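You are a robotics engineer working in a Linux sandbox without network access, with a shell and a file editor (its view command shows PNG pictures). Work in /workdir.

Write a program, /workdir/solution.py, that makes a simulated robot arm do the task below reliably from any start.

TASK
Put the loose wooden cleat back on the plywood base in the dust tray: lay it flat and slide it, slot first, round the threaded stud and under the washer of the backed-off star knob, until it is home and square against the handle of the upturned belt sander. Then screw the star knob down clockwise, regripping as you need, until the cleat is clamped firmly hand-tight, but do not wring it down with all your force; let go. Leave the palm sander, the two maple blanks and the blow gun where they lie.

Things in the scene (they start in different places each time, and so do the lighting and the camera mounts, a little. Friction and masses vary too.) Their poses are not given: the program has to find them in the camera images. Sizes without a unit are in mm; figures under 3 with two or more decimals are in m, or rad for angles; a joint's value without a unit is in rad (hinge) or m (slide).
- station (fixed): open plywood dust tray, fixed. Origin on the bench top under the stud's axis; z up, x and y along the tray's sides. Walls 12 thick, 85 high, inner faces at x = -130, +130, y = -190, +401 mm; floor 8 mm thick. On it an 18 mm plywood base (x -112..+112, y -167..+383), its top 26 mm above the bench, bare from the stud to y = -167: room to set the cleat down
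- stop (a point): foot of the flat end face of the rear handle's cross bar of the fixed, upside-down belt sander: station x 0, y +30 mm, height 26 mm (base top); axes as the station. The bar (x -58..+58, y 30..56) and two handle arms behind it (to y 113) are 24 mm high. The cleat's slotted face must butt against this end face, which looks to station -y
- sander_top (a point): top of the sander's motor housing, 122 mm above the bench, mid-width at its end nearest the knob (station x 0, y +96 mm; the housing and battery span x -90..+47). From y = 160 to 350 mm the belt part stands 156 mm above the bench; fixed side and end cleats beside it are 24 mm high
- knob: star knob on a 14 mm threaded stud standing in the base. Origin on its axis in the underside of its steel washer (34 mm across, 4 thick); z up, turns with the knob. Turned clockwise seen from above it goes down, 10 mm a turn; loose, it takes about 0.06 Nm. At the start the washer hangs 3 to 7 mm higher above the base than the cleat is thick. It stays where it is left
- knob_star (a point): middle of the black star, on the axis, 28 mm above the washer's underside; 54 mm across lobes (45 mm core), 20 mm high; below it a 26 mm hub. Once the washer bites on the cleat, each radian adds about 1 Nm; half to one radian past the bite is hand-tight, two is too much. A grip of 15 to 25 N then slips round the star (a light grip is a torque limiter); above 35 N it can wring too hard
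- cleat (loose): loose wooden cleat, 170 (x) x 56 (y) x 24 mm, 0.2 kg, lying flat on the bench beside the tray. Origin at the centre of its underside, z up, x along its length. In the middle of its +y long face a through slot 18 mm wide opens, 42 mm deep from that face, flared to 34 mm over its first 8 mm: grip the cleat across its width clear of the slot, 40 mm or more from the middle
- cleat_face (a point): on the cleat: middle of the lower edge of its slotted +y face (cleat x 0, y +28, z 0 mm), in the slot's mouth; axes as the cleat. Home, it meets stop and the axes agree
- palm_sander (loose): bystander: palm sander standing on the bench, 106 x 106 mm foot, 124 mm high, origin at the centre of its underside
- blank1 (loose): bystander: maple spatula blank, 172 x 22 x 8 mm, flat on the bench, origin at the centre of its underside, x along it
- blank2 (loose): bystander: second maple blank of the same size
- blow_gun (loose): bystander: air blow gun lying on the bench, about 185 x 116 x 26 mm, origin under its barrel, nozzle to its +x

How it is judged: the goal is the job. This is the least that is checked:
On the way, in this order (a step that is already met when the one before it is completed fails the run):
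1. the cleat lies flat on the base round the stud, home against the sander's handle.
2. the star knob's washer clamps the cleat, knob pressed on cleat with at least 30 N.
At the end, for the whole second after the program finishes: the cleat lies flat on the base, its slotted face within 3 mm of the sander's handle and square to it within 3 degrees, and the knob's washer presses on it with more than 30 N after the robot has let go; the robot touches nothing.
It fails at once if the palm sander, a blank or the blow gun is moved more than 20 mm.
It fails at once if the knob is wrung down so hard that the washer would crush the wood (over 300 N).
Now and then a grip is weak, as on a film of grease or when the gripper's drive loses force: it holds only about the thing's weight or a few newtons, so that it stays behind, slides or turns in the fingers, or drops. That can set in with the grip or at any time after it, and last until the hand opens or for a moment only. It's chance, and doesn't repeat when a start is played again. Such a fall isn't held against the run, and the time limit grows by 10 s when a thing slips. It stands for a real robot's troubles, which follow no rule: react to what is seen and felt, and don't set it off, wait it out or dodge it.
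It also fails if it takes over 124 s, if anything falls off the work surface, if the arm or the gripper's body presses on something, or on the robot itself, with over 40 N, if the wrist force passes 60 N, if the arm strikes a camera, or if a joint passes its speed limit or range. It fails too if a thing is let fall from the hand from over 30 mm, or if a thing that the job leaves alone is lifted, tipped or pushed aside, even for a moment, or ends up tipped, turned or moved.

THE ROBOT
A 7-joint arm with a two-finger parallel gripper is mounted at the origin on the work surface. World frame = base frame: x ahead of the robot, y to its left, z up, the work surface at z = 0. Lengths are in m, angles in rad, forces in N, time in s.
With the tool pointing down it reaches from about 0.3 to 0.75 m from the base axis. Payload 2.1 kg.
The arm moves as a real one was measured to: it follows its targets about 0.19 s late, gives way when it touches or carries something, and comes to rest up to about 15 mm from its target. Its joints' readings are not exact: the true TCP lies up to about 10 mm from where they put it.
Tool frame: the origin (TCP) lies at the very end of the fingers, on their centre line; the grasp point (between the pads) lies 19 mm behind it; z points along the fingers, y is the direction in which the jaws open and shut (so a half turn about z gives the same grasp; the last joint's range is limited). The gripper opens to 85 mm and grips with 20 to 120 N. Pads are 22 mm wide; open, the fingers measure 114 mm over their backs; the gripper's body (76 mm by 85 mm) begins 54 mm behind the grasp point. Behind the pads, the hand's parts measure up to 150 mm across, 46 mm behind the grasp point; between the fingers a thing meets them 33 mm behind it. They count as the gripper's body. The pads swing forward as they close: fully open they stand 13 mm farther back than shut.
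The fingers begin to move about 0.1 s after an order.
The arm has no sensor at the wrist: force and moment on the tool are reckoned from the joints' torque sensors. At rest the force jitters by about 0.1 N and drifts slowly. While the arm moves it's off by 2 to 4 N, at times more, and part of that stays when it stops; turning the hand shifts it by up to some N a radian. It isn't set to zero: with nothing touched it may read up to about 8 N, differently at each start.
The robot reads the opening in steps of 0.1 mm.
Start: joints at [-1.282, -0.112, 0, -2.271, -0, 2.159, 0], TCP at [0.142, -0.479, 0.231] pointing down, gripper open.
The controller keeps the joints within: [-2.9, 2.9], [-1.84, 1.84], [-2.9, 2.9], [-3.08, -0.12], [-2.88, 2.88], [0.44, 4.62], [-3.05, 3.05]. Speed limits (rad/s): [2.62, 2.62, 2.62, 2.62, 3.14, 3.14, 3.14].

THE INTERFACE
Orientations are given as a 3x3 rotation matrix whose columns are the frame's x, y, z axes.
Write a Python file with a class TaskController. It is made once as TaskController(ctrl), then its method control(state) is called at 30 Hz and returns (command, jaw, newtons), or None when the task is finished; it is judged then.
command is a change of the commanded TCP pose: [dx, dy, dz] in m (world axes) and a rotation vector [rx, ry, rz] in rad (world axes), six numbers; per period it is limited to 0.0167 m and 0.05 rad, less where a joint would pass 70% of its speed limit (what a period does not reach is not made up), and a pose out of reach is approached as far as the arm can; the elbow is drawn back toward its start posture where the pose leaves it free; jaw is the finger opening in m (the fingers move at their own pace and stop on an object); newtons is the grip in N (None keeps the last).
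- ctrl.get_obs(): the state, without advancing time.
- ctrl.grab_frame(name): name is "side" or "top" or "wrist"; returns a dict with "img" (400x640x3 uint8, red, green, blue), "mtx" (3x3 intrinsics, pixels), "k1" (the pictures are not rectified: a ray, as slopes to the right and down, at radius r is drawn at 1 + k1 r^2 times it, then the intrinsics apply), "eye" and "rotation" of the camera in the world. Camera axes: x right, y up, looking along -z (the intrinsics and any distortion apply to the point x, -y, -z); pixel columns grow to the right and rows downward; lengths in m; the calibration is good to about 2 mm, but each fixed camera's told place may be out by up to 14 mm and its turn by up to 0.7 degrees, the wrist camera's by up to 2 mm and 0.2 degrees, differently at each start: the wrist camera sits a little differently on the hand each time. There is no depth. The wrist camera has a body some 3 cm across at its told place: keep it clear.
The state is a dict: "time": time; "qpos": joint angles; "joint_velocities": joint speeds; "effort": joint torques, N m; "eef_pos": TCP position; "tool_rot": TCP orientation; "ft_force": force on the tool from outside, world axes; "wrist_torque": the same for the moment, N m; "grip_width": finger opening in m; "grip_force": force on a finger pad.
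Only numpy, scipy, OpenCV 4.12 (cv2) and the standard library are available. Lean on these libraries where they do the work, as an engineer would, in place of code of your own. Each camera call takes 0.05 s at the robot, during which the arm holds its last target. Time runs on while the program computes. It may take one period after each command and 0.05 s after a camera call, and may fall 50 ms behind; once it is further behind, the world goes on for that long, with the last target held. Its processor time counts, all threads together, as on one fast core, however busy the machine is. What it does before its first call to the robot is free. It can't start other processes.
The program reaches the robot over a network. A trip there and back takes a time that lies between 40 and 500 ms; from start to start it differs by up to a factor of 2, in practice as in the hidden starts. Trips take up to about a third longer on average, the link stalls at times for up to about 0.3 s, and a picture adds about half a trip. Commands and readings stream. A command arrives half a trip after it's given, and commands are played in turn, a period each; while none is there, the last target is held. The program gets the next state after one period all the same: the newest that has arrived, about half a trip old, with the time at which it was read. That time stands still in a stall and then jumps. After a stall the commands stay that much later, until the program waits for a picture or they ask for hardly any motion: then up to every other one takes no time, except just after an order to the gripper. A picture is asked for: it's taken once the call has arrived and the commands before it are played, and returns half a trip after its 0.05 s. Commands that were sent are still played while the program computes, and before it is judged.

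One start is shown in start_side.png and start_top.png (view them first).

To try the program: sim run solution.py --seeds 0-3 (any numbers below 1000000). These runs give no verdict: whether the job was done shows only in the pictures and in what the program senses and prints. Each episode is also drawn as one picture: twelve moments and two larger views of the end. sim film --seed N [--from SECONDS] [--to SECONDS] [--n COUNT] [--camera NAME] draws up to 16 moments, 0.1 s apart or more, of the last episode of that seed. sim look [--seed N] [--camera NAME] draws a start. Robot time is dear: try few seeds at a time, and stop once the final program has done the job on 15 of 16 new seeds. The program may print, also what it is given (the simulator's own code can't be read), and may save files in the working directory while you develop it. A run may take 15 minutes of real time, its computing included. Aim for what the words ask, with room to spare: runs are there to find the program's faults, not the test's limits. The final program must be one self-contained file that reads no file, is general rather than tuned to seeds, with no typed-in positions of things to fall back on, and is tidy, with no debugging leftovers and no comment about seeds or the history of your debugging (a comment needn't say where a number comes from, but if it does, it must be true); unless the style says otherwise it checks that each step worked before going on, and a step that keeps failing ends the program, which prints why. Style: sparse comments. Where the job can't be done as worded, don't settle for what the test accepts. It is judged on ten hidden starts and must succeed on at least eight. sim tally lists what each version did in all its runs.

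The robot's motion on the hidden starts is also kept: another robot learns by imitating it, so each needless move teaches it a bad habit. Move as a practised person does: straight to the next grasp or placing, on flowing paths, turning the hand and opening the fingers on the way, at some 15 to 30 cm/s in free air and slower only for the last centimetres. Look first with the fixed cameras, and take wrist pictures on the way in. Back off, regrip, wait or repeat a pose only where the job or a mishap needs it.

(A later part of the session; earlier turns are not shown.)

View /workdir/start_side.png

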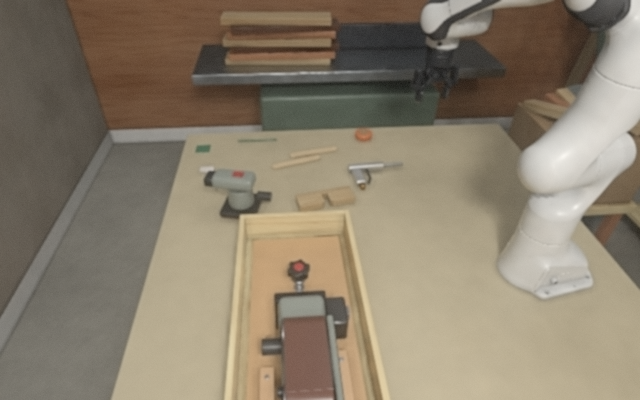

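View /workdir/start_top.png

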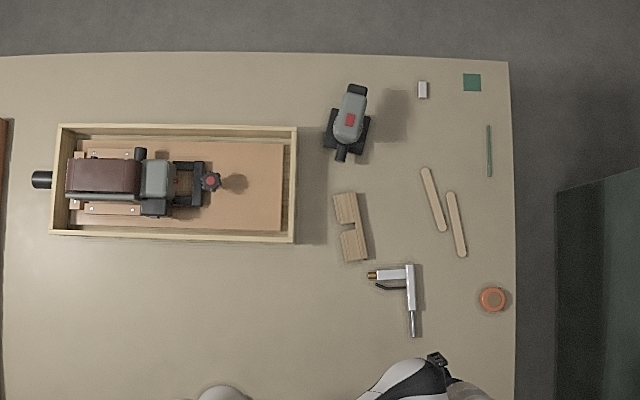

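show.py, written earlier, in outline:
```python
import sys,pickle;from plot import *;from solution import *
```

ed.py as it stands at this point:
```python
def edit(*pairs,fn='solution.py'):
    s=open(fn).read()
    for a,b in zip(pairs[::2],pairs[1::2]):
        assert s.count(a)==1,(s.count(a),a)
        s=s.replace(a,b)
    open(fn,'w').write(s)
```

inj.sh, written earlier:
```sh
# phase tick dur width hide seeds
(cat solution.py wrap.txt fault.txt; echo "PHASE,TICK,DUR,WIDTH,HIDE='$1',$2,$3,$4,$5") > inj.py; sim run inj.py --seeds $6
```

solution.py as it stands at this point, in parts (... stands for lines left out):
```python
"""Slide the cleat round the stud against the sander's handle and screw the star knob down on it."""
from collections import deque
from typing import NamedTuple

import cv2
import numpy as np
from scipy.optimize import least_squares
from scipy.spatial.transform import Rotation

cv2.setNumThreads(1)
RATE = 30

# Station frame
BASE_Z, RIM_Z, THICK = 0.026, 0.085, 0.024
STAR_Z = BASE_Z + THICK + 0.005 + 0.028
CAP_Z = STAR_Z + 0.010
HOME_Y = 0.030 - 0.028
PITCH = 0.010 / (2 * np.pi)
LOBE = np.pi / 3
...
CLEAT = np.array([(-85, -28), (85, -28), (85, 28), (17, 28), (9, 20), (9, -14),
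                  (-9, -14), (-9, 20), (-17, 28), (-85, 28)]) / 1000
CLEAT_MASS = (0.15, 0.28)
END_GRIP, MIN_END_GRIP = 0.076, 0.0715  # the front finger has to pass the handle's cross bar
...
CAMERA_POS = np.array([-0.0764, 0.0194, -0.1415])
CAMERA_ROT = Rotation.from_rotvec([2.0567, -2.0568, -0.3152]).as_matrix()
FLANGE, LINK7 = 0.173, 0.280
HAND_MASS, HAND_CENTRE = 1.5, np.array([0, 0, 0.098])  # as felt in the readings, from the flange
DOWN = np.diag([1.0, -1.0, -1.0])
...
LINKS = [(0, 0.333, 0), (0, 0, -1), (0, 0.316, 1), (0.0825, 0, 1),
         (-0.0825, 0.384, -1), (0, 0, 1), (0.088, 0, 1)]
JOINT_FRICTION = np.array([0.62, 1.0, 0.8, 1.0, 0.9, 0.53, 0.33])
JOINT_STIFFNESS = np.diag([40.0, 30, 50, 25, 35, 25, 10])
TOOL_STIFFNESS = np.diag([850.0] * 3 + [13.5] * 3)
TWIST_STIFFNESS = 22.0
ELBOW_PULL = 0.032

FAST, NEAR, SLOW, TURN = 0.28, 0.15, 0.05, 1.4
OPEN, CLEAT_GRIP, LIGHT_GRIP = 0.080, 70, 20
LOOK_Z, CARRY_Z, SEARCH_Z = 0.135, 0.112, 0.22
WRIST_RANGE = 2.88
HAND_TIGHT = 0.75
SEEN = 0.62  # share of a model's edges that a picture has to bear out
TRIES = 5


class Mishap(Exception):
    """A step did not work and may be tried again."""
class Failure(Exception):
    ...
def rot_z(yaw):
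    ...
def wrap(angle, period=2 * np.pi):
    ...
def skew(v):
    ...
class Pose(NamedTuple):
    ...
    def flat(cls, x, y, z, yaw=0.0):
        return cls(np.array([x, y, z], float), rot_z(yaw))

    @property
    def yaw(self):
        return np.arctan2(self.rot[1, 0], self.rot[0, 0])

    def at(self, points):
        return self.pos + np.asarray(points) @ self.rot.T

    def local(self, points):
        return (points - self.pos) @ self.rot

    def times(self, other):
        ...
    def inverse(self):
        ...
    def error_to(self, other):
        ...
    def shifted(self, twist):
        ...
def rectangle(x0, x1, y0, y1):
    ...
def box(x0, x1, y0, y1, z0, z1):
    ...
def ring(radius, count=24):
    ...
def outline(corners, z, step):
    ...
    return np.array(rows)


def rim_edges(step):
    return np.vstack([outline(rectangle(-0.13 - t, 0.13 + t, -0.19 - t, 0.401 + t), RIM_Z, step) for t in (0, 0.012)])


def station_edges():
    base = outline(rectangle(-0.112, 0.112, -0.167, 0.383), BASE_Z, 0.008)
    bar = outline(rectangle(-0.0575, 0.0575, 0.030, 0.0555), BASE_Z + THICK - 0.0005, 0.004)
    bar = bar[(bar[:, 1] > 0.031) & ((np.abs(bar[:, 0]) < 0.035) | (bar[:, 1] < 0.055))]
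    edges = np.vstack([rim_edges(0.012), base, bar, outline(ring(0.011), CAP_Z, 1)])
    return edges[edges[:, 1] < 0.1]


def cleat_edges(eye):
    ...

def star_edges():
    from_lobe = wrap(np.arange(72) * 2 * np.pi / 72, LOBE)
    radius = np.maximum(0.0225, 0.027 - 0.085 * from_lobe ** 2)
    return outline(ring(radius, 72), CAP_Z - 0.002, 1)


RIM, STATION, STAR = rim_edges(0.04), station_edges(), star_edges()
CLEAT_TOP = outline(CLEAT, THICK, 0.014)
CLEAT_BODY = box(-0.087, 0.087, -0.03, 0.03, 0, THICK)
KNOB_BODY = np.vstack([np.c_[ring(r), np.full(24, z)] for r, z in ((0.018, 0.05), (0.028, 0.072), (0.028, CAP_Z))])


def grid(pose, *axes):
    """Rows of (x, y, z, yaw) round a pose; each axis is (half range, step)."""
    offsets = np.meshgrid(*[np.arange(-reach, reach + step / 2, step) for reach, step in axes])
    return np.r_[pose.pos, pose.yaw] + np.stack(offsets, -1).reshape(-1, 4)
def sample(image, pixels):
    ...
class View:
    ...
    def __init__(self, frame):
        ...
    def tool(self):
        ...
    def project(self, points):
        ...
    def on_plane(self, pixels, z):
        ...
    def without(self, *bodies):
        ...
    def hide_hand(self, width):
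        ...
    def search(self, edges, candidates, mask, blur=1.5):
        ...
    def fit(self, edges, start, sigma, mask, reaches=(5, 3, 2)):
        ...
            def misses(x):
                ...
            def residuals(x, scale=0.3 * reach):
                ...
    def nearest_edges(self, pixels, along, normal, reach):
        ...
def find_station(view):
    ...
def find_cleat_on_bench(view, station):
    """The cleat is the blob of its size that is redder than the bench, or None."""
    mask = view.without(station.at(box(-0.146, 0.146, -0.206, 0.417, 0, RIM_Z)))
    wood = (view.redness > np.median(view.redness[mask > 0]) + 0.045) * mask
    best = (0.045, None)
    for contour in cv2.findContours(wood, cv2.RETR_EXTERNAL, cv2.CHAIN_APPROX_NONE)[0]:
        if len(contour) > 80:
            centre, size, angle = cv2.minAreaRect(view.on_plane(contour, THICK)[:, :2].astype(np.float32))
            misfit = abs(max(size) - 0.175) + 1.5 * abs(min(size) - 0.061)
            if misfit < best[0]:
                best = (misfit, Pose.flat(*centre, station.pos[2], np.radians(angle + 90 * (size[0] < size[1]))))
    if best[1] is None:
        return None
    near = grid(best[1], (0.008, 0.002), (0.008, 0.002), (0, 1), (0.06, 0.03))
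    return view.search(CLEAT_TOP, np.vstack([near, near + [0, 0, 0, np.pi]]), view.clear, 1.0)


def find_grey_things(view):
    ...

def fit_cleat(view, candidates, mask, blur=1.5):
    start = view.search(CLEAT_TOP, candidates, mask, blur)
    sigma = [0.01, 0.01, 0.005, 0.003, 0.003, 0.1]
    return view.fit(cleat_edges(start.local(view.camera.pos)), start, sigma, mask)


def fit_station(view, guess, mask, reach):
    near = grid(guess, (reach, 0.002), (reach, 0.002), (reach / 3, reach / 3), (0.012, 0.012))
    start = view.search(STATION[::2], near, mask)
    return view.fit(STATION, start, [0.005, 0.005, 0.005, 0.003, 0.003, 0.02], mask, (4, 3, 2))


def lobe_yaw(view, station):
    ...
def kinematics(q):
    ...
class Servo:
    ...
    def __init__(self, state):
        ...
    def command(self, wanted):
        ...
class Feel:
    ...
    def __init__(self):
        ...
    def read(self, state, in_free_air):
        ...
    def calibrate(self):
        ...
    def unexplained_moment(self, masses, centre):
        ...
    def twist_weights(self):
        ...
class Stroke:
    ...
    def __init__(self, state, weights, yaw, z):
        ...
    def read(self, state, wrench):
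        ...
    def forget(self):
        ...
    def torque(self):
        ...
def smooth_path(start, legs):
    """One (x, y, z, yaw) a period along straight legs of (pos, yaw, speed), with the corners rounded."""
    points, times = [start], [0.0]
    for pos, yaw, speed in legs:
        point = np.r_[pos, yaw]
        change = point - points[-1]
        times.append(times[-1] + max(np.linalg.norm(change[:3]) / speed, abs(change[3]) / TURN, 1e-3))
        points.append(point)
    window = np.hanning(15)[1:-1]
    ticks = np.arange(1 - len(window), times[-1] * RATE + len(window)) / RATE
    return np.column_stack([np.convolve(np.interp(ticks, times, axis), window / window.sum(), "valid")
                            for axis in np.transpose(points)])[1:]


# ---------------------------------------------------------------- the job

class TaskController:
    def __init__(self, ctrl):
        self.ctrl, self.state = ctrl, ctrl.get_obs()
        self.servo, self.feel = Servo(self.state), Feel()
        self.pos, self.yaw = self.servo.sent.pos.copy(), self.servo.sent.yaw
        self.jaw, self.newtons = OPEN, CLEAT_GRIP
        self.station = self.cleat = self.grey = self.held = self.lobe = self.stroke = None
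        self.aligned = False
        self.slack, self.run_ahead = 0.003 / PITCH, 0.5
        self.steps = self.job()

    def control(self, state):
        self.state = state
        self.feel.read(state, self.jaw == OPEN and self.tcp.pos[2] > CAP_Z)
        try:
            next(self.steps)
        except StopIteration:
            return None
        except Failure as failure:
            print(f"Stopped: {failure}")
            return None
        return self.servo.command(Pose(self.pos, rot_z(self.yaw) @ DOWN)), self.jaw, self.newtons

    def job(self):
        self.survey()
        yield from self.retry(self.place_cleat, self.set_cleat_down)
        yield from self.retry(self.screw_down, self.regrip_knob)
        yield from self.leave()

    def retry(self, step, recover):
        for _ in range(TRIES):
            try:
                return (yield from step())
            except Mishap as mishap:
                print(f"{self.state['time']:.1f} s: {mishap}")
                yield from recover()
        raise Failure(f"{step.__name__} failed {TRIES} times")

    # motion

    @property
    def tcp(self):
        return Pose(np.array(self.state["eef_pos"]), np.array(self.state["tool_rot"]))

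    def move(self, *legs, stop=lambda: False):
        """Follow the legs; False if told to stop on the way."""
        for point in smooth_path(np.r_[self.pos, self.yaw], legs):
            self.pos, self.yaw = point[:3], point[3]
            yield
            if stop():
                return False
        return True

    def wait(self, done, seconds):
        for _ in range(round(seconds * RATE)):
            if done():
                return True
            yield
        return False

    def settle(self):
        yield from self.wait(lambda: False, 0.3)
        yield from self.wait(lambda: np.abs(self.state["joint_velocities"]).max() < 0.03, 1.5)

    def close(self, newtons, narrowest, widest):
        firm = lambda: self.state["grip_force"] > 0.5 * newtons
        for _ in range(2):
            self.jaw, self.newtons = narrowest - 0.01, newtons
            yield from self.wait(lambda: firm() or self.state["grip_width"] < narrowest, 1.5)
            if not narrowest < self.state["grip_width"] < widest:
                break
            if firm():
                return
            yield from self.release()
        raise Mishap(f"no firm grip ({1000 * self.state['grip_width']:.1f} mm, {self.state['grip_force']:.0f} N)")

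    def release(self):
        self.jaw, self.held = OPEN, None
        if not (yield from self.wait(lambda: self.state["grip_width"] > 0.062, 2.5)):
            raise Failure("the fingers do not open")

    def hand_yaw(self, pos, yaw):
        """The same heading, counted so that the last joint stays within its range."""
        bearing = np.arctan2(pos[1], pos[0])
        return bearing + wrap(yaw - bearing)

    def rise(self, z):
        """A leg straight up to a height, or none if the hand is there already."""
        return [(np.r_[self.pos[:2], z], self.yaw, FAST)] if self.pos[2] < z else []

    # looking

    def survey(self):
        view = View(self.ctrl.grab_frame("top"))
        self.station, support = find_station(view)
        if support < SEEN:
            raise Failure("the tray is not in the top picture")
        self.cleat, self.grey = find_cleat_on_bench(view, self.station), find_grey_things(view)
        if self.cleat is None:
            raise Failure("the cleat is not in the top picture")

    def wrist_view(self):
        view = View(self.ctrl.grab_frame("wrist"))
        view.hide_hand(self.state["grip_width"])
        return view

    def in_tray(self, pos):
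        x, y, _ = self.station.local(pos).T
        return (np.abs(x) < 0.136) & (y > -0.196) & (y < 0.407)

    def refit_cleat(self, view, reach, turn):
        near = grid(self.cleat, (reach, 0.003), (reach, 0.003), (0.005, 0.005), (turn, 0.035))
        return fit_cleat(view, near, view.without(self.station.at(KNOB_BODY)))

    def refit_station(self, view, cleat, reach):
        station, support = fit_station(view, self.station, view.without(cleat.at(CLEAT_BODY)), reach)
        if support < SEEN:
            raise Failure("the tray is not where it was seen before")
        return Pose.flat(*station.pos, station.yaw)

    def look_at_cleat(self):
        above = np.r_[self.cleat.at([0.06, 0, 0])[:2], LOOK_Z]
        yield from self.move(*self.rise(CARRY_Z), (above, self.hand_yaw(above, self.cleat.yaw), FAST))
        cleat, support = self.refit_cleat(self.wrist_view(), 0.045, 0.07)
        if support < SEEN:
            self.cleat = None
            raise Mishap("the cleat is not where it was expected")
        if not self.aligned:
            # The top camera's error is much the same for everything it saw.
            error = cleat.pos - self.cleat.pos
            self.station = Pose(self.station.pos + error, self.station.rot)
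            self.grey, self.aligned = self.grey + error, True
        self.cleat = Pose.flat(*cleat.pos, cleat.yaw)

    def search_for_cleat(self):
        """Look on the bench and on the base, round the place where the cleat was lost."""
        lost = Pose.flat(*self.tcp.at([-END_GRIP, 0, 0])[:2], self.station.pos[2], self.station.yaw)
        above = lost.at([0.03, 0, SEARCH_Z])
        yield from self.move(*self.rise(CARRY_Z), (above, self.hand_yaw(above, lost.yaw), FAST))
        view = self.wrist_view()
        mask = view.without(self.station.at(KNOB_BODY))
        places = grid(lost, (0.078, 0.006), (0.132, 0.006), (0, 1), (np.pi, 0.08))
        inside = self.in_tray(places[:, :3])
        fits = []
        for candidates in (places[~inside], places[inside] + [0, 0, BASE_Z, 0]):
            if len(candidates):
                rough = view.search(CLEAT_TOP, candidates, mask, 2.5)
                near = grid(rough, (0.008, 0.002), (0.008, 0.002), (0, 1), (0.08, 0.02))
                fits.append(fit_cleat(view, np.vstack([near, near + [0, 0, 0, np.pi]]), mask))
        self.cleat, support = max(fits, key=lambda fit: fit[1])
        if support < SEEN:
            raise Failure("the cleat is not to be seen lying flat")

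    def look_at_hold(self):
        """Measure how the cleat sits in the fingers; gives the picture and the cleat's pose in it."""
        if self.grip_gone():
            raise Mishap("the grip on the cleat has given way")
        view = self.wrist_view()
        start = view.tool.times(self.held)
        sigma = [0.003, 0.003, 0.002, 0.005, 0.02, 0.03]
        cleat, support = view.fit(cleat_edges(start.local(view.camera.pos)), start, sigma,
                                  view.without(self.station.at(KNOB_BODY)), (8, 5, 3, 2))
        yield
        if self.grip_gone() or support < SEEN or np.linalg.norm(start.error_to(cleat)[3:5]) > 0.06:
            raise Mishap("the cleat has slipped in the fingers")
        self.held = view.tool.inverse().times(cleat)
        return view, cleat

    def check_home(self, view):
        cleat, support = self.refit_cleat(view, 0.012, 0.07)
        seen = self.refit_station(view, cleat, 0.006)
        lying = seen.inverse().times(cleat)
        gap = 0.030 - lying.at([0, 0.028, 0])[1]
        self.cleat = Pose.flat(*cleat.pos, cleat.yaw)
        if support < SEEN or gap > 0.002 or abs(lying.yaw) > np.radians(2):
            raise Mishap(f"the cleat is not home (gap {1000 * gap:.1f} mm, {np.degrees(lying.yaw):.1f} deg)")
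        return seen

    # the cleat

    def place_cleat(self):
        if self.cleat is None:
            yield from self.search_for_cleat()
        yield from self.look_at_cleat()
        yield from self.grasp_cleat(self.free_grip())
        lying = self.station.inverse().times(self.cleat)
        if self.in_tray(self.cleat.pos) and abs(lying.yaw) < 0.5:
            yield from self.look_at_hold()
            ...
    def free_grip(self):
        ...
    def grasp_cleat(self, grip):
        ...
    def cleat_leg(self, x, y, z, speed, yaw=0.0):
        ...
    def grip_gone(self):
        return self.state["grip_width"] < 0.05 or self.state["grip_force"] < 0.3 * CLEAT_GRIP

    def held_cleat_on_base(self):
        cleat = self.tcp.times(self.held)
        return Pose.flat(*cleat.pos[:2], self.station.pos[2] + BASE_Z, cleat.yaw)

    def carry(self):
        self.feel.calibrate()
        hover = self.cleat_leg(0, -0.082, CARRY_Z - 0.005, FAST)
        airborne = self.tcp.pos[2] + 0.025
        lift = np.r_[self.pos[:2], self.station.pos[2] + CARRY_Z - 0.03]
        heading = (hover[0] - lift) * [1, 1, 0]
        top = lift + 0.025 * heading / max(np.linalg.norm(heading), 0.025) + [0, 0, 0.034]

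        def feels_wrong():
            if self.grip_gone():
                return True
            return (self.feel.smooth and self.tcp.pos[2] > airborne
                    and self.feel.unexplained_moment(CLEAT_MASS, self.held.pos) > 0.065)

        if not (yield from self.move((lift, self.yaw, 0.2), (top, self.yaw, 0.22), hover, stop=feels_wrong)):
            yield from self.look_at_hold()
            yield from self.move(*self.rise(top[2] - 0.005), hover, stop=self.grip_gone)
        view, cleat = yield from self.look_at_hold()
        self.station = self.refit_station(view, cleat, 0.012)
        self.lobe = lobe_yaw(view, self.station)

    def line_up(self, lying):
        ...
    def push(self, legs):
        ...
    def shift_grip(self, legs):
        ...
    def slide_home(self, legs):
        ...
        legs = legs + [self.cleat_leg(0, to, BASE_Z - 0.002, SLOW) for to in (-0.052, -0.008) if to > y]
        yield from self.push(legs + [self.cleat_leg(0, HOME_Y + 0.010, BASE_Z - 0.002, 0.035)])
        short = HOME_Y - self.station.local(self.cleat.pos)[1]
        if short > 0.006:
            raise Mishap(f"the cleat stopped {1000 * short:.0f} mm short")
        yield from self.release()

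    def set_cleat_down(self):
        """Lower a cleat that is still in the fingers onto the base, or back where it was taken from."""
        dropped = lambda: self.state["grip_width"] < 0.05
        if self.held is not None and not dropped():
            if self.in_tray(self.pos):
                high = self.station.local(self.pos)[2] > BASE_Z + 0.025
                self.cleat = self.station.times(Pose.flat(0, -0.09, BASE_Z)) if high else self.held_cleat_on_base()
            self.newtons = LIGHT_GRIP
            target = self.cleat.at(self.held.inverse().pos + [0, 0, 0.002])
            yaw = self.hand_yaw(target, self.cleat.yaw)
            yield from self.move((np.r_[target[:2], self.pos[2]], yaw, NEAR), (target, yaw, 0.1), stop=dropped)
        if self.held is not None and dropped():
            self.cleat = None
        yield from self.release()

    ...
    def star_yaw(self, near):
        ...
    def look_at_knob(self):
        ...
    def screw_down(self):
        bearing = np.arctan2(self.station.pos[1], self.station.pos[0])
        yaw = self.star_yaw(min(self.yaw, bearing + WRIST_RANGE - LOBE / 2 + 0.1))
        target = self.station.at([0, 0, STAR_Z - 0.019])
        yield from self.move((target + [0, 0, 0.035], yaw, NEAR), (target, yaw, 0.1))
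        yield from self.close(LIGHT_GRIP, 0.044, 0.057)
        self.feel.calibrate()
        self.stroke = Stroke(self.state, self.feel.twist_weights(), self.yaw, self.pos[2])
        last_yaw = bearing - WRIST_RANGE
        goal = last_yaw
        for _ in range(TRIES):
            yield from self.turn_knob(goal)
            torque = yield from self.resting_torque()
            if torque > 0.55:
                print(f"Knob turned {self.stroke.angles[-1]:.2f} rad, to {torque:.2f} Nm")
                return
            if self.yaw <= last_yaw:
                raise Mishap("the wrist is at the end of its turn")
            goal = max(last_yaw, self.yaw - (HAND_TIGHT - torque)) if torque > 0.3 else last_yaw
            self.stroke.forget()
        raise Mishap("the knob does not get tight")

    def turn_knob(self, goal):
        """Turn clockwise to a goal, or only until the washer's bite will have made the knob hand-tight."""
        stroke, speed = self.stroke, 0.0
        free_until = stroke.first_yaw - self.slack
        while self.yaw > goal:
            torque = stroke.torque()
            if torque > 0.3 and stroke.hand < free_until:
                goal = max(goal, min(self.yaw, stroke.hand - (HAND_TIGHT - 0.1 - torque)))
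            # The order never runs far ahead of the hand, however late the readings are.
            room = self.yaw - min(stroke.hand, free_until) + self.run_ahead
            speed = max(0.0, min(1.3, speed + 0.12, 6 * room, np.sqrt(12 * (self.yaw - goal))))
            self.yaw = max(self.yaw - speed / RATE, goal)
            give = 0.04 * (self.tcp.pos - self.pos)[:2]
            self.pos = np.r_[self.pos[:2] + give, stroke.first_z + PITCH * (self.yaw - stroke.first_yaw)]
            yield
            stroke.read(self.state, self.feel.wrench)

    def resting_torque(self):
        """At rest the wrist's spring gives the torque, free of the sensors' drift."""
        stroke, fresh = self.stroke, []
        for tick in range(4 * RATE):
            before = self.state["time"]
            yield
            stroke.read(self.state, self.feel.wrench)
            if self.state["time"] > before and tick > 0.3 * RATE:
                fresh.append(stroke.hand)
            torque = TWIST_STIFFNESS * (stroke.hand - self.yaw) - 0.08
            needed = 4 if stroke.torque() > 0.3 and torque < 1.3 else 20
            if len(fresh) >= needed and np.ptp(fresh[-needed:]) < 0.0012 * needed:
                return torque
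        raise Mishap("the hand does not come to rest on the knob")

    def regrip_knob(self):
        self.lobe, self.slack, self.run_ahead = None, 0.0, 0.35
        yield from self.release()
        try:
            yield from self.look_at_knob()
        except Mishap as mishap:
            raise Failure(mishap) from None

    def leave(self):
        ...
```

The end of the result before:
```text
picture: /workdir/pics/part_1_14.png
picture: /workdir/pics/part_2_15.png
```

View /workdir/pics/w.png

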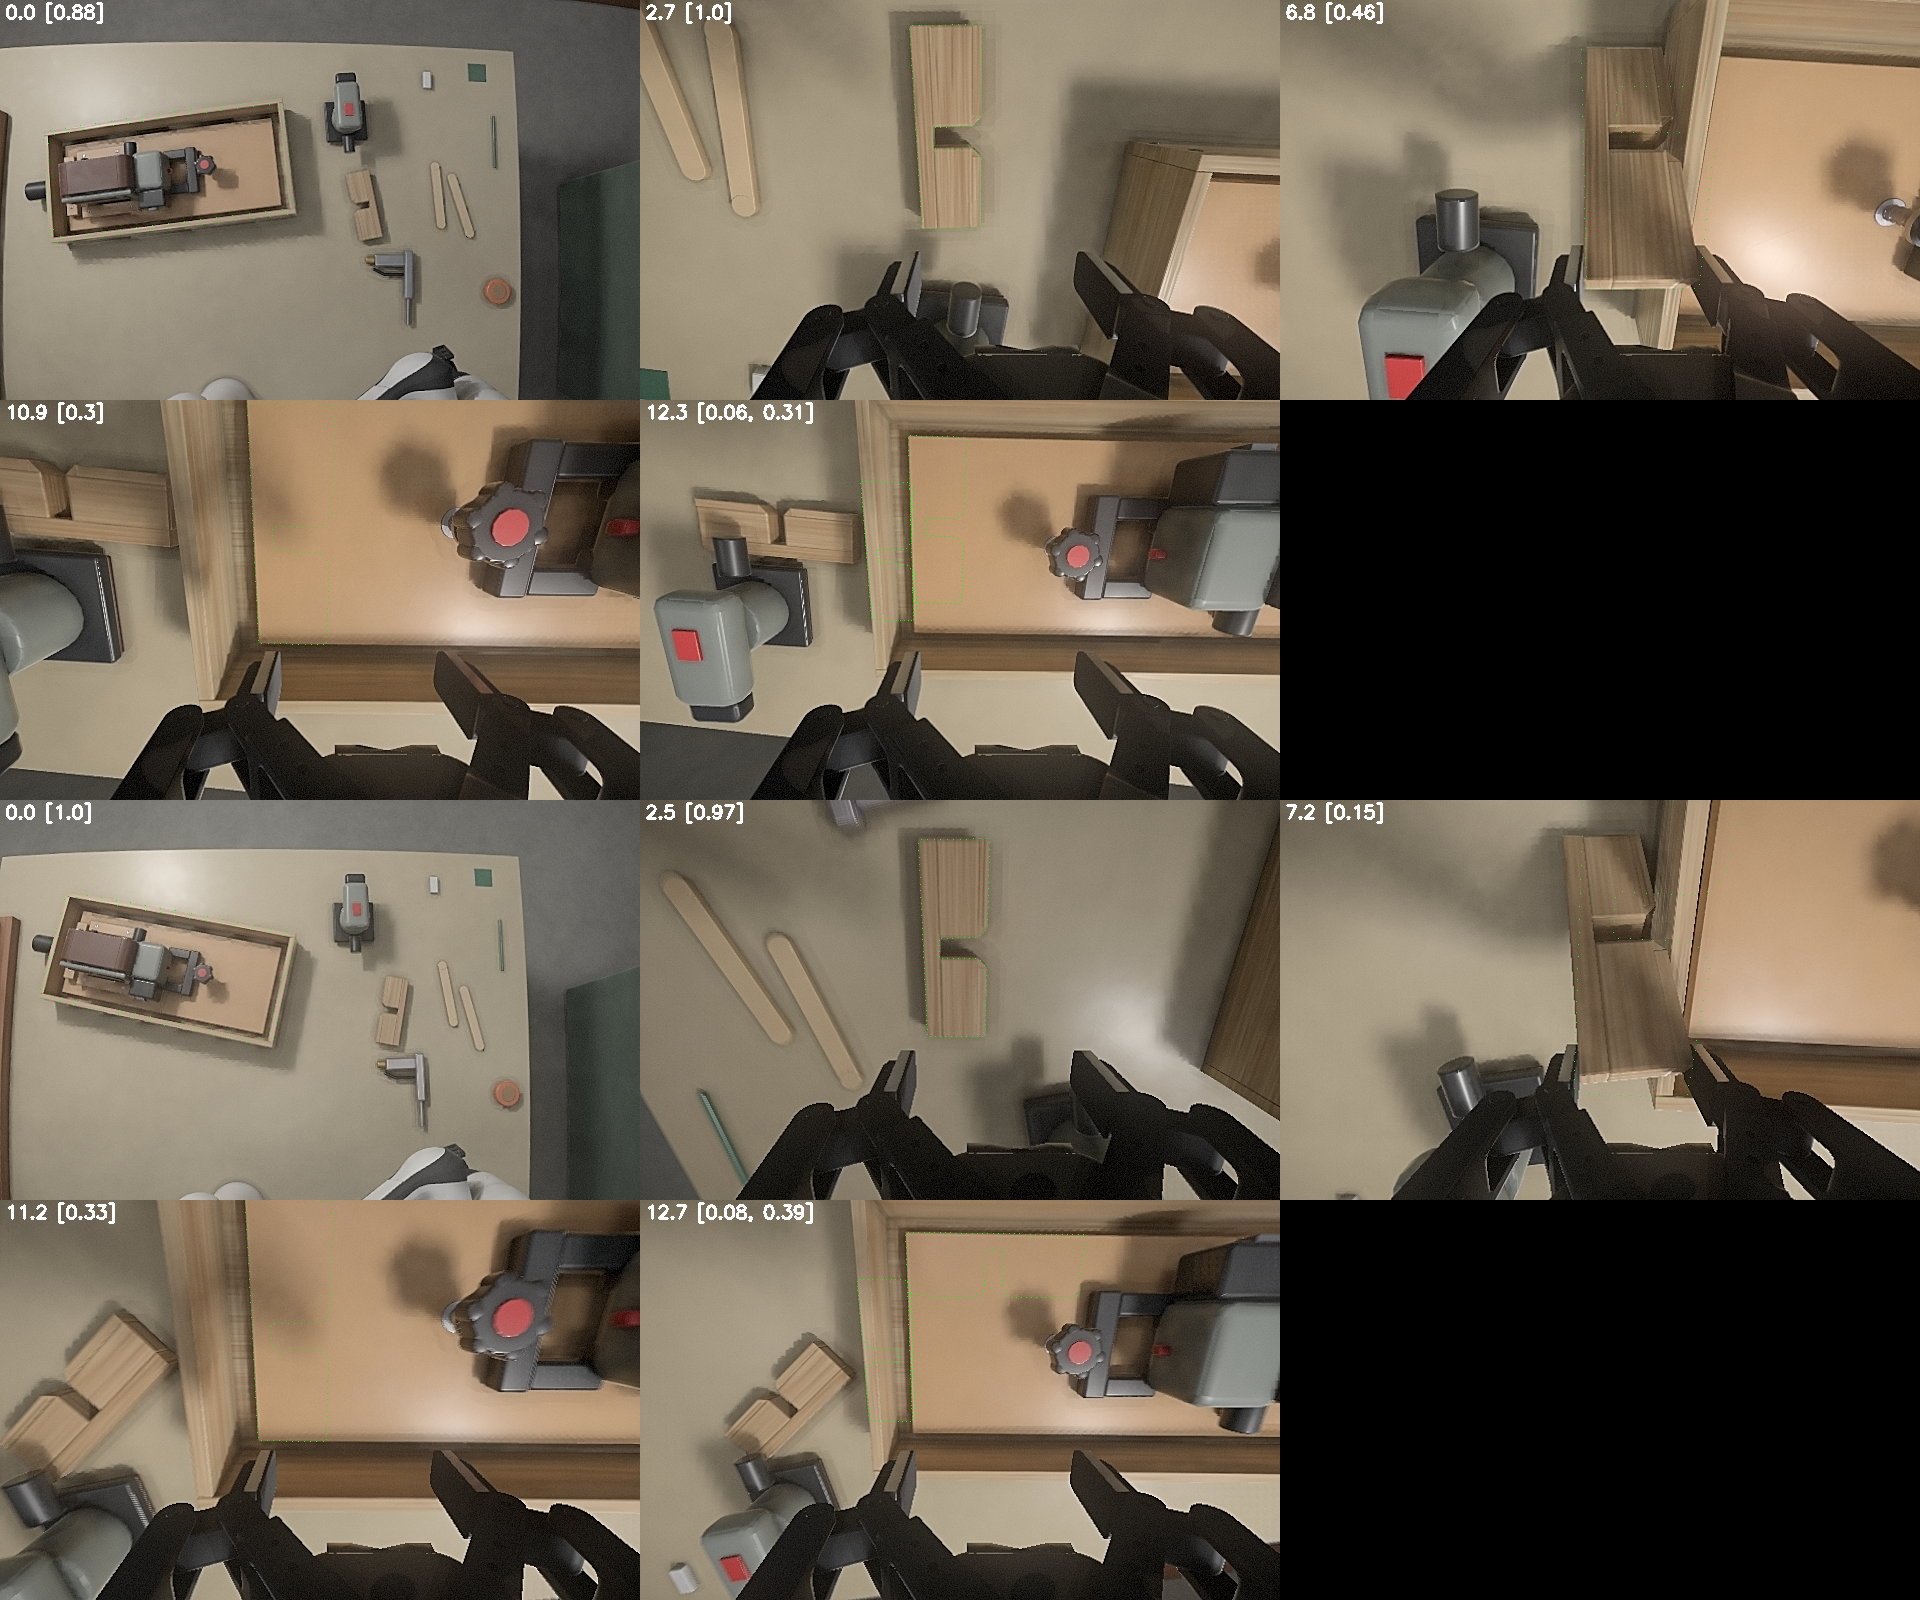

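```bash
cd /workdir; cat > summ.py <<'E'
from show import *
pan=[]
for k in sys.argv[1:]:
    L,F,fits,S=load(k);g=lambda k:np.array([l[k] for l in L]);t=g('time');R=g('tool_rot')
    W=np.c_[np.einsum('nji,nj->ni',R,g('ft_force')),np.einsum('nji,nj->ni',R,g('wrist_torque'))]
    has=lambda n:np.array([n in l['names'] for l in L])
    if not has('resting_torque').any(): continue
    f=Feel();tw=[]
    for l in L: f.read(l,l['free']);tw.append(f.wrench)
    f.calibrate();tw=-np.array(tw)@f.twist_weights()
    i=np.nonzero(has('resting_torque'))[0][-1];j=i+np.argmax(g('grip_force')[i:]<1)
    yaw=np.unwrap(np.arctan2(R[:,1,0],R[:,0,0]));e=wrap(yaw-g('yaw'))
    a=np.nonzero(has('turn_knob'))[0][0];ang=yaw[a]-yaw[a:j-2];y=tw[a:j-2];m=(ang>ang[-1]-1.8)&(ang<ang[-1]-.03)
    hs=[]
    for b in np.arange(.1,1.6,.02):
        A=np.c_[np.ones(m.sum()),np.maximum(0,ang[m]-ang[-1]+b)];c=np.linalg.lstsq(A,y[m],rcond=None)[0];hs.append((((A@c-y[m])**2).sum(),b,c[1]))
    print(k,'r',f.lever,'drop %.2f'%(W[j+3:j+7,5].mean()-W[j-5:j-1,5].mean()),'spring %.2f %.2f'%(22*e[i]-.08,22*e[j-2]-.08),'past bite %.2f slope %.2f'%min(hs)[1:],'rests',np.diff(has('resting_torque')*1).clip(0).sum(),'%.1fs'%(has('resting_torque').sum()/30),'turn %.1fs'%(has('turn_knob').sum()/30),'um %.3f'%g('um').max(),'pics',len(F))
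E
python3 summ.py 8 9 12 13 14; python3 -c "
from show import *
L=load(13)[0]
for l in L:
    if 'carry' in l['names']: print(round(l['time'],3),round(l['um'],3),l['eef_pos'][2].round(3),l['grip_force'].__round__(1),l['names'][-1],end=' | ')"
```

```text
8 r [ 0.061 -0.176 -0.232] drop 0.90 spring 1.14 0.98 past bite 0.50 slope 2.18 rests 1 0.8s turn 3.4s um 0.109 pics 8
9 r [-0.148  0.    -0.002] drop 1.34 spring 1.21 1.17 past bite 0.76 slope 0.98 rests 1 0.9s turn 3.5s um 0.083 pics 7
12 r [-0.096  0.103  0.209] drop 1.24 spring 1.18 1.03 past bite 0.56 slope 1.75 rests 1 0.8s turn 6.3s um 0.019 pics 8
13 r [-0.048  0.179 -0.195] drop 1.06 spring 0.97 0.86 past bite 0.58 slope 1.23 rests 1 0.8s turn 3.4s um 0.112 pics 6
14 r [-0.11  -0.132  0.014] drop 1.18 spring 1.01 0.90 past bite 1.58 slope 0.21 rests 2 1.8s turn 5.4s um 0.033 pics 7
4.975 0 0.008 77.7 move | 5.008 0 0.009 77.6 move | 5.042 0 0.009 77.6 move | 5.042 0 0.009 77.6 move | 5.05 0 0.009 77.6 move | 5.083 0 0.008 77.6 move | 5.117 0 0.007 77.8 move | 5.192 0 0.007 78.4 move | 5.242 0 0.007 78.3 move | 5.275 0 0.007 78.3 move | 5.308 0 0.007 78.3 move | 5.317 0 0.007 78.3 move | 5.317 0 0.007 78.3 move | 5.35 0 0.007 78.3 move | 5.383 0 0.007 78.3 move | 5.475 0 0.007 78.3 move | 5.508 0 0.007 78.3 move | 5.542 0 0.007 78.2 move | 5.575 0 0.007 78.1 move | 5.617 0 0.007 77.8 move | 5.65 0 0.007 77.8 move | 5.683 0 0.008 77.8 move | 5.7 0 0.009 77.7 move | 5.733 0 0.01 77.7 move | 5.767 0 0.012 77.7 move | 5.8 0 0.015 77.7 move | 5.833 0 0.019 77.7 move | 5.867 0 0.024 77.7 move | 5.892 0.03 0.028 77.7 move | 5.925 0.038 0.035 77.7 move | 5.925 0.038 0.035 77.7 move | 5.925 0.038 0.035 77.7 move | 5.925 0.038 0.035 77.7 move | 5.925 0.038 0.035 77.7 move | 6.1 0 0.073 77.7 move | 6.133 0 0.081 77.7 move | 6.175 0 0.09 77.7 move | 6.208 0 0.096 77.7 move | 6.233 0.046 0.101 77.7 move | 6.25 0.03 0.103 77.7 move | 6.283 0.056 0.108 77.7 move | 6.317 0.112 0.112 77.7 look_at_hold | 6.967 0 0.113 77.7 move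 | 7.0 0 0.113 77.7 move | 7.033 0 0.113 77.7 move | 7.075 0 0.113 77.7 move | 7.108 0.012 0.113 77.7 move | 7.142 0.017 0.113 77.7 move | 7.175 0.014 0.113 77.7 move | 7.208 0.002 0.113 77.7 move | 7.242 0.007 0.113 77.7 move | 7.275 0.009 0.113 77.7 move | 7.308 0.003 0.113 77.7 move | 7.333 0.005 0.113 77.7 move | 7.333 0.005 0.113 77.7 move | 7.367 0.003 0.113 77.7 move | 7.4 0.004 0.113 77.7 move | 7.475 0.005 0.113 77.7 move | 7.508 0.011 0.113 77.7 move | 7.525 0.0 0.113 77.7 move | 7.558 0.013 0.113 77.7 move | 7.592 0.004 0.113 77.7 move | 7.642 0.005 0.113 77.7 move | 7.675 0.007 0.113 77.7 move | 7.708 0.017 0.113 77.7 move | 7.742 0.014 0.113 77.7 move | 7.775 0.024 0.114 77.7 move | 7.792 0.023 0.114 77.7 move | 7.817 0.017 0.114 77.7 move | 7.85 0.024 0.114 77.7 look_at_hold |
```

```bash
cd /workdir; python3 - <<'E'
from ed import edit
s=open('solution.py').read()
def between(a,b,new):
    global s
    i=s.index(a);j=s.index(b,i);s=s[:i]+new+s[j:]
between('    def search_for_cleat','    def look_at_hold','''    def search_for_cleat(self):
        """Look on the bench and on the base, from a place that shows both sides of the tray's end wall."""
        x, y, _ = self.station.local(self.tcp.at([-END_GRIP, 0, 0]))
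        middle = self.station.times(Pose.flat(x, (y - 0.44) / 3, 0))
        above = middle.at([0.02, 0, SEARCH_Z])
        yield from self.move(*self.rise(CARRY_Z), (above, self.hand_yaw(above, middle.yaw), FAST))
        self.cleat, support = find_fallen_cleat(self.wrist_view(), self.station, middle)
        if support < SEEN:
            raise Failure("the cleat is not to be seen lying flat")

''')
between('def fit_station(','def fit_station(','''def find_fallen_cleat(view, station, middle):
    bench = grid(middle, (0.102, 0.006), (0.21, 0.006), (0, 1), (np.pi, 0.08))
    bench = bench[station.local(bench[:, :3])[:, 1] < -0.225]
    base = grid(station.times(Pose.flat(0, -0.08, BASE_Z)), (0.066, 0.006), (0.084, 0.006), (0, 1), (np.pi, 0.08))
    on_base = view.without(station.at(KNOB_BODY)) > view.without(station.at(box(-0.108, 0.108, -0.163, 0.03, BASE_Z, 0.05)))
    for x0, x1, y0, y1 in ((-0.112, -0.112, -0.167, 0.1), (0.112, 0.112, -0.167, 0.1), (-0.112, 0.112, -0.167, -0.167)):
        on_base &= view.without(station.at(box(x0 - 0.004, x1 + 0.004, y0 - 0.004, y1 + 0.004, BASE_Z, BASE_Z))) > 0
    fits = []
    for places, mask in ((bench, view.without(station.at(TRAY_BODY))), (base, on_base.astype(np.uint8))):
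        near = grid(view.search(CLEAT_TOP, places, mask, 2.5), (0.008, 0.002), (0.008, 0.002), (0, 1), (0.08, 0.02))
        fits.append(fit_cleat(view, np.vstack([near, near + [0, 0, 0, np.pi]]), mask))
    return max(fits, key=lambda fit: fit[1])


''')
between('    def check_home','    # the cleat','''    def check_home(self, view):
        cleat, _ = self.refit_cleat(view, 0.012, 0.07)
        seen = self.refit_station(view, cleat, 0.006)
        lying = seen.inverse().times(cleat)
        on_base = seen.times(Pose.flat(*lying.pos[:2], BASE_Z, lying.yaw))
        cleat, support = view.fit(cleat_edges(on_base.local(view.camera.pos)), on_base,
                                  [0.003, 0.003, 1e-4, 1e-4, 1e-4, 0.02], view.without(seen.at(KNOB_BODY)), (3, 2))
        lying = seen.inverse().times(cleat)
        gap = 0.030 - lying.at([0, 0.028, 0])[1]
        self.cleat = cleat.levelled()
        if support < SEEN or gap > 0.002 or abs(lying.yaw) > np.radians(2):
            raise Mishap(f"the cleat is not home (gap {1000 * gap:.1f} mm, {np.degrees(lying.yaw):.1f} deg)")
        return seen

''')
between('    def carry(','        view, cleat = yield','''    def carry_legs(self):
        """Up, over the wall and down to a place in front of the knob; higher if the way leads over a bystander."""
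        hover, yaw, _ = self.cleat_leg(0, -0.082, CARRY_Z - 0.005, FAST)
        along = lambda share, z: np.r_[(self.pos + share * (hover - self.pos))[:2], self.station.pos[2] + z]
        way = np.array([along(share, 0)[:2] for share in np.linspace(0, 1, 30)])
        clear = abs(yaw - self.yaw) < 0.8 and cdist(way, self.grey[:, :2]).min() > 0.02
        z = CARRY_Z + 0.004 if clear else LOOK_Z + 0.005
        return [(along(0, z - 0.034), self.yaw, 0.2), (along(0.08, z), self.yaw, 0.22),
                (along(0.75, z), yaw, FAST), (hover, yaw, FAST)]

    def carry(self):
        self.feel.calibrate()
        legs, airborne = self.carry_legs(), self.tcp.pos[2] + 0.025
        doubts = deque([False], maxlen=3)

        def feels_wrong():
            doubts.append(self.feel.smooth and self.tcp.pos[2] > airborne
                          and self.feel.unexplained_moment(CLEAT_MASS, self.held.pos) > 0.06)
            return self.grip_gone() or all(doubts)

        if not (yield from self.move(*legs, stop=feels_wrong)):
            yield from self.look_at_hold()
            left = lambda pos: np.linalg.norm((legs[-1][0] - pos)[:2])
            ahead = [leg for leg in legs[:-1] if left(leg[0]) < left(self.pos)]
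            yield from self.move(*ahead, legs[-1], stop=self.grip_gone)
''')
between('    def set_cleat_down','            self.newtons = LIGHT','''    def set_cleat_down(self):
        """Lower a cleat that is still in the fingers onto the base, or back where it was taken from."""
        dropped = lambda: self.state["grip_width"] < 0.05
        if self.held is not None and not dropped():
            yield from self.settle()
            # A cleat that hangs down outside the wall holds the hand back there, whatever was ordered.
            if self.in_tray(self.tcp.pos):
                high = self.station.local(self.tcp.pos)[2] > BASE_Z + 0.025
                self.cleat = self.station.times(Pose.flat(0, -0.09, BASE_Z)) if high else self.held_cleat_on_base()
''')
open('solution.py','w').write(s)
edit('from scipy.spatial.transform','from scipy.spatial.distance import cdist\nfrom scipy.spatial.transform',
'KNOB_BODY = np','TRAY_BODY = box(-0.146, 0.146, -0.206, 0.417, 0, RIM_Z)\nKNOB_BODY = np',
'station.at(box(-0.146, 0.146, -0.206, 0.417, 0, RIM_Z))','station.at(TRAY_BODY)',
'''    def at(self, points):''','''    def levelled(self):
        return Pose(self.pos, rot_z(self.yaw))

    def at(self, points):''',
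'return Pose.flat(*station.pos, station.yaw)','return station',
'self.refit_station(view, cleat, 0.012)','self.refit_station(view, cleat, 0.012).levelled()',
'self.cleat = Pose.flat(*cleat.pos, cleat.yaw)','self.cleat = cleat.levelled()',
'''        x, y, _ = self.station.local(pos).T
        return (np.abs(x) < 0.136) & (y > -0.196) & (y < 0.407)''','''        x, y, _ = self.station.local(pos)
        return abs(x) < 0.136 and -0.196 < y < 0.407''',
'0.003 / PITCH, 0.5','0.003 / PITCH, 0.42','None, 0.0, 0.35','None, 0.0, 0.3',
'if torque > 0.3 and stroke.hand','if torque > BITE and stroke.hand','stroke.torque() > 0.3','stroke.torque() > BITE','(HAND_TIGHT - torque)) if torque > 0.3','(HAND_TIGHT - torque)) if torque > BITE',
'HAND_TIGHT = 0.75','BITE, HAND_TIGHT = 0.28, 0.75  # Nm, and rad past the bite')
E
cat > t4.py <<'E'
from show import *
import time
for k in list(range(10))+[12,13,14]:
    L,F,fits,S=load(k);c=object.__new__(TaskController);out=[]
    for n,i,fr in F[-2:]:
        v=View(fr);v.hide_hand(.08);c.station=S;c.cleat=S.times(Pose.flat(0,.002,BASE_Z))
        try: seen=c.check_home(v)
        except Mishap as e: out.append(e);continue
        l=seen.inverse().times(c.cleat);out.append('%.1f mm %.1f deg'%(1000*(.03-l.at([0,.028,0])[1]),np.degrees(l.yaw)))
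    print(k,*out,sep=' | ')
for k,j in ((10,4),(11,4),(12,3)):
    L,F,fits,S=load(k);v=View(F[j][2]);v.hide_hand(.08);t=time.time();c,q=find_fallen_cleat(v,S,S.times(Pose.flat(0,-.18,0)));l=S.inverse().times(c);print(k,l.pos,l.yaw,q,time.time()-t)
E
OMP_NUM_THREADS=1 python3 t4.py
```

```text
0 | 1.5 mm -1.6 deg | 1.0 mm -1.0 deg
1 | -0.1 mm -0.6 deg | -0.9 mm -0.7 deg
2 | -0.6 mm 0.3 deg | 0.1 mm 0.3 deg
3 | -0.1 mm 0.2 deg | -0.1 mm -0.0 deg
4 | -0.4 mm 0.3 deg | 0.3 mm 0.0 deg
5 | -0.3 mm 0.1 deg | the cleat is not home (gap 2.1 mm, -0.0 deg)
6 | -1.4 mm 0.2 deg | 0.2 mm 0.0 deg
7 | -0.4 mm 0.2 deg | -0.0 mm 0.1 deg
8 | -0.8 mm 0.2 deg | -0.7 mm 0.3 deg
9 | -0.3 mm 0.4 deg | 0.5 mm 0.1 deg
12 | -0.4 mm 0.2 deg | 0.2 mm 0.1 deg
13 | -0.7 mm 1.4 deg | 1.0 mm 1.1 deg
14 | -0.4 mm -0.1 deg | -0.6 mm 0.3 deg
10 [-0.008 -0.32   0.005] 1.4784898557058468 0.9052631578947369 0.661510705947876
11 [ 0.079 -0.32   0.006] 2.29664275874825 0.8723404255319149 1.1208288669586182
12 [ 0.005 -0.082  0.027] -0.13895256569033926 0.9857142857142858 0.7774395942687988
```

```bash
cd /workdir; cat > t5.py <<'E'
from show import *
ims=[]
for k,j in ((5,-1),(6,-2)):
    L,F,fits,S=load(k);fr=F[j][2];c=object.__new__(TaskController)
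    v=View(fr);v.hide_hand(.08);c.station=S;c.cleat=S.times(Pose.flat(0,.002,BASE_Z))
    try: c.check_home(v)
    except Mishap: pass
    seen=c.refit_station(v,c.cleat,.006);print(S.error_to(seen))
    im=cv2.resize(fr['img'][80:360,190:510,::-1],None,fx=3,fy=3,interpolation=cv2.INTER_CUBIC)
    for p,e,col in ((seen,STATION,(0,255,0)),(c.cleat,cleat_edges(c.cleat.local(v.camera.pos)),(255,0,0))):
        for u in v.project(p.at(e[:,:3])): cv2.circle(im,tuple(((u-[190,80]+.5)*3).astype(int).tolist()),1,col,-1)
    ims.append(im)
cv2.imwrite('pics/w.png',np.hstack(ims))
E
python3 t5.py
```

View /workdir/pics/w.png

```text
[ 0.002  0.     0.001 -0.002 -0.001  0.002]
[-0.     0.001  0.    -0.002 -0.001  0.003]
```

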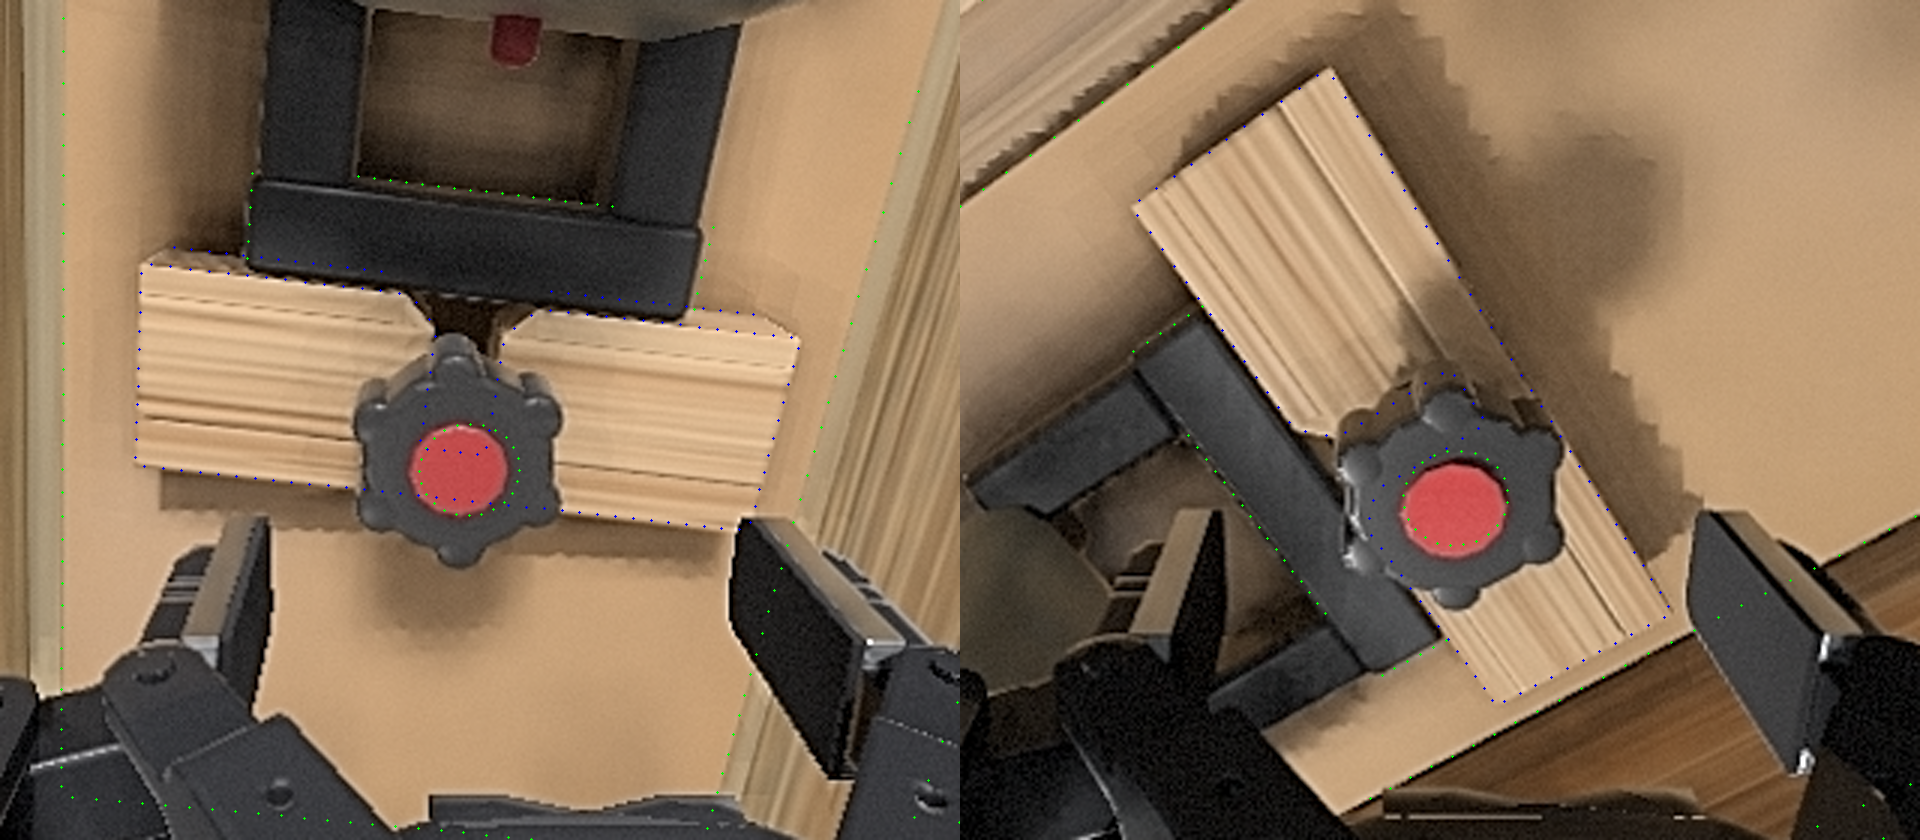

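```bash
cd /workdir; python3 - <<'E'
from ed import edit
edit('def station_edges():','def station_edges(eye):',
'''    edges = np.vstack([rim_edges(0.012)''','''    if eye[1] > 0.06:
        bar[bar[:, 1] > 0.055, 2] = BASE_Z  # from behind, the bar's outline is its lower edge
    edges = np.vstack([rim_edges(0.012)''',
'RIM, STATION, STAR = rim_edges(0.04), station_edges(), star_edges()','RIM, STAR = rim_edges(0.04), star_edges()',
'''    start = view.search(STATION[::2], near, mask)
    return view.fit(STATION,''','''    edges = station_edges(guess.local(view.camera.pos))
    start = view.search(edges[::2], near, mask)
    return view.fit(edges,''')
E
python3 t4.py | head -13;  r(){ echo "== $*"; bash inj.sh $* | grep -v -e drawn -e '^1 run' -e printed; };  r carry 25 999 .05594 1 14; r carry 42 999 .05594 1 15; r carry 30 6 .059 1 19; r carry 40 6 .059 1 20;  r carry 55 999 .05594 1 21
```

```text
0 | 1.5 mm -1.6 deg | 1.0 mm -1.0 deg
1 | -0.1 mm -0.6 deg | -1.7 mm -0.7 deg
2 | -0.6 mm 0.3 deg | 0.1 mm 0.3 deg
3 | -0.1 mm 0.2 deg | -0.1 mm -0.0 deg
4 | -0.4 mm 0.3 deg | -0.1 mm 0.0 deg
5 | -0.3 mm 0.1 deg | 0.0 mm -0.1 deg
6 | -1.4 mm 0.2 deg | 0.2 mm 0.0 deg
7 | -0.4 mm 0.2 deg | -0.0 mm 0.1 deg
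8 | -0.8 mm 0.2 deg | -0.7 mm 0.3 deg
9 | -0.3 mm 0.4 deg | 0.5 mm 0.1 deg
12 | -0.4 mm 0.2 deg | -0.1 mm 0.1 deg
13 | -0.7 mm 1.4 deg | 1.0 mm 1.1 deg
14 | -0.4 mm -0.1 deg | -0.6 mm 0.3 deg
== carry 25 999 .05594 1 14
seed 14: ran (36.81 s, 0.12 s of it while the program computed)
  peaks (forces smoothed over 0.04 s; joint_speed as a share of its limit): {'wrist_N': 16.2, 'joint_speed': 0.44}
      FAULT at 6.1583
    7.5 s: the cleat has slipped in the fingers
      home gap -0.4 mm yaw 0.35 deg x 1.2
    Knob turned 3.81 rad, to 0.90 Nm
      home gap 0.2 mm yaw 0.10 deg x 1.5
    Done: the cleat is home and clamped
    log 15 um 0.160 support [0.88, 1.0, 0.38, 0.96, 0.77, 0.87, 0.88, 0.5, 0.99, 0.78, 0.76, 0.98, 0.77]
== carry 42 999 .05594 1 15
seed 15: ran (45.78 s, 0.5 s of it while the program computed)
  peaks (forces smoothed over 0.04 s; joint_speed as a share of its limit): {'wrist_N': 30.27, 'joint_speed': 0.48}
      FAULT at 6.5667
    8.3 s: the cleat has slipped in the fingers
    11.5 s: the cleat is not where it was expected
      home gap -0.5 mm yaw -0.22 deg x 1.2
    Knob turned 3.72 rad, to 0.78 Nm
      home gap -1.4 mm yaw -0.56 deg x 1.0
    Done: the cleat is home and clamped
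    log 16 um 0.286 support [1.0, 0.97, 0.21, 0.33, 0.98, 0.2, 0.89, 0.93, 0.81, 0.92, 0.74, 1.0, 0.84, 0.79, 0.93, 0.65]
== carry 30 6 .059 1 19
seed 19: ran (33.29 s, 0.44 s of it while the program computed)
  peaks (forces smoothed over 0.04 s; joint_speed as a share of its limit): {'wrist_N': 9.45, 'joint_speed': 0.44}
      FAULT at 6.0
    6.4 s: the grip on the cleat has given way
      home gap -0.6 mm yaw 0.04 deg x 1.1
    Knob turned 4.22 rad, to 1.02 Nm
    Stopped: the cleat is not home (gap -0.2 mm, -0.1 deg)
    log 17 um 0.032 support [1.0, 0.96, 0.97, 0.15, 1.0, 0.89, 0.77, 0.86, 1.0, 0.86, 0.58, 0.95, 0.53]
== carry 40 6 .059 1 20
seed 20: ran (12.04 s, 0.46 s of it while the program computed)
  peaks (forces smoothed over 0.04 s; joint_speed as a share of its limit): {'wrist_N': 9.43, 'joint_speed': 0.32}
      FAULT at 6.1
    6.5 s: the grip on the cleat has given way
    Stopped: there is no room for the fingers round the cleat
    log 18 um 0.041 support [0.9, 0.97, 0.97, 0.21, 0.97]
== carry 55 999 .05594 1 21
seed 21: ran (34.08 s, 0.07 s of it while the program computed)
  peaks (forces smoothed over 0.04 s; joint_speed as a share of its limit): {'wrist_N': 9.34, 'joint_speed': 0.44}
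      FAULT at 6.9583
    7.7 s: the cleat has slipped in the fingers
    13.8 s: the cleat has slipped in the fingers
      home gap -0.0 mm yaw 0.73 deg x 0.9
    Knob turned 2.60 rad, to 0.99 Nm
      home gap 0.8 mm yaw 0.64 deg x 0.4
    Done: the cleat is home and clamped
    log 19 um 0.039 support [1.0, 0.97, 0.54, 0.84, 0.96, 0.92, 0.96, 0.81, 1.0, 0.98, 0.86, 0.99, 0.86]
```

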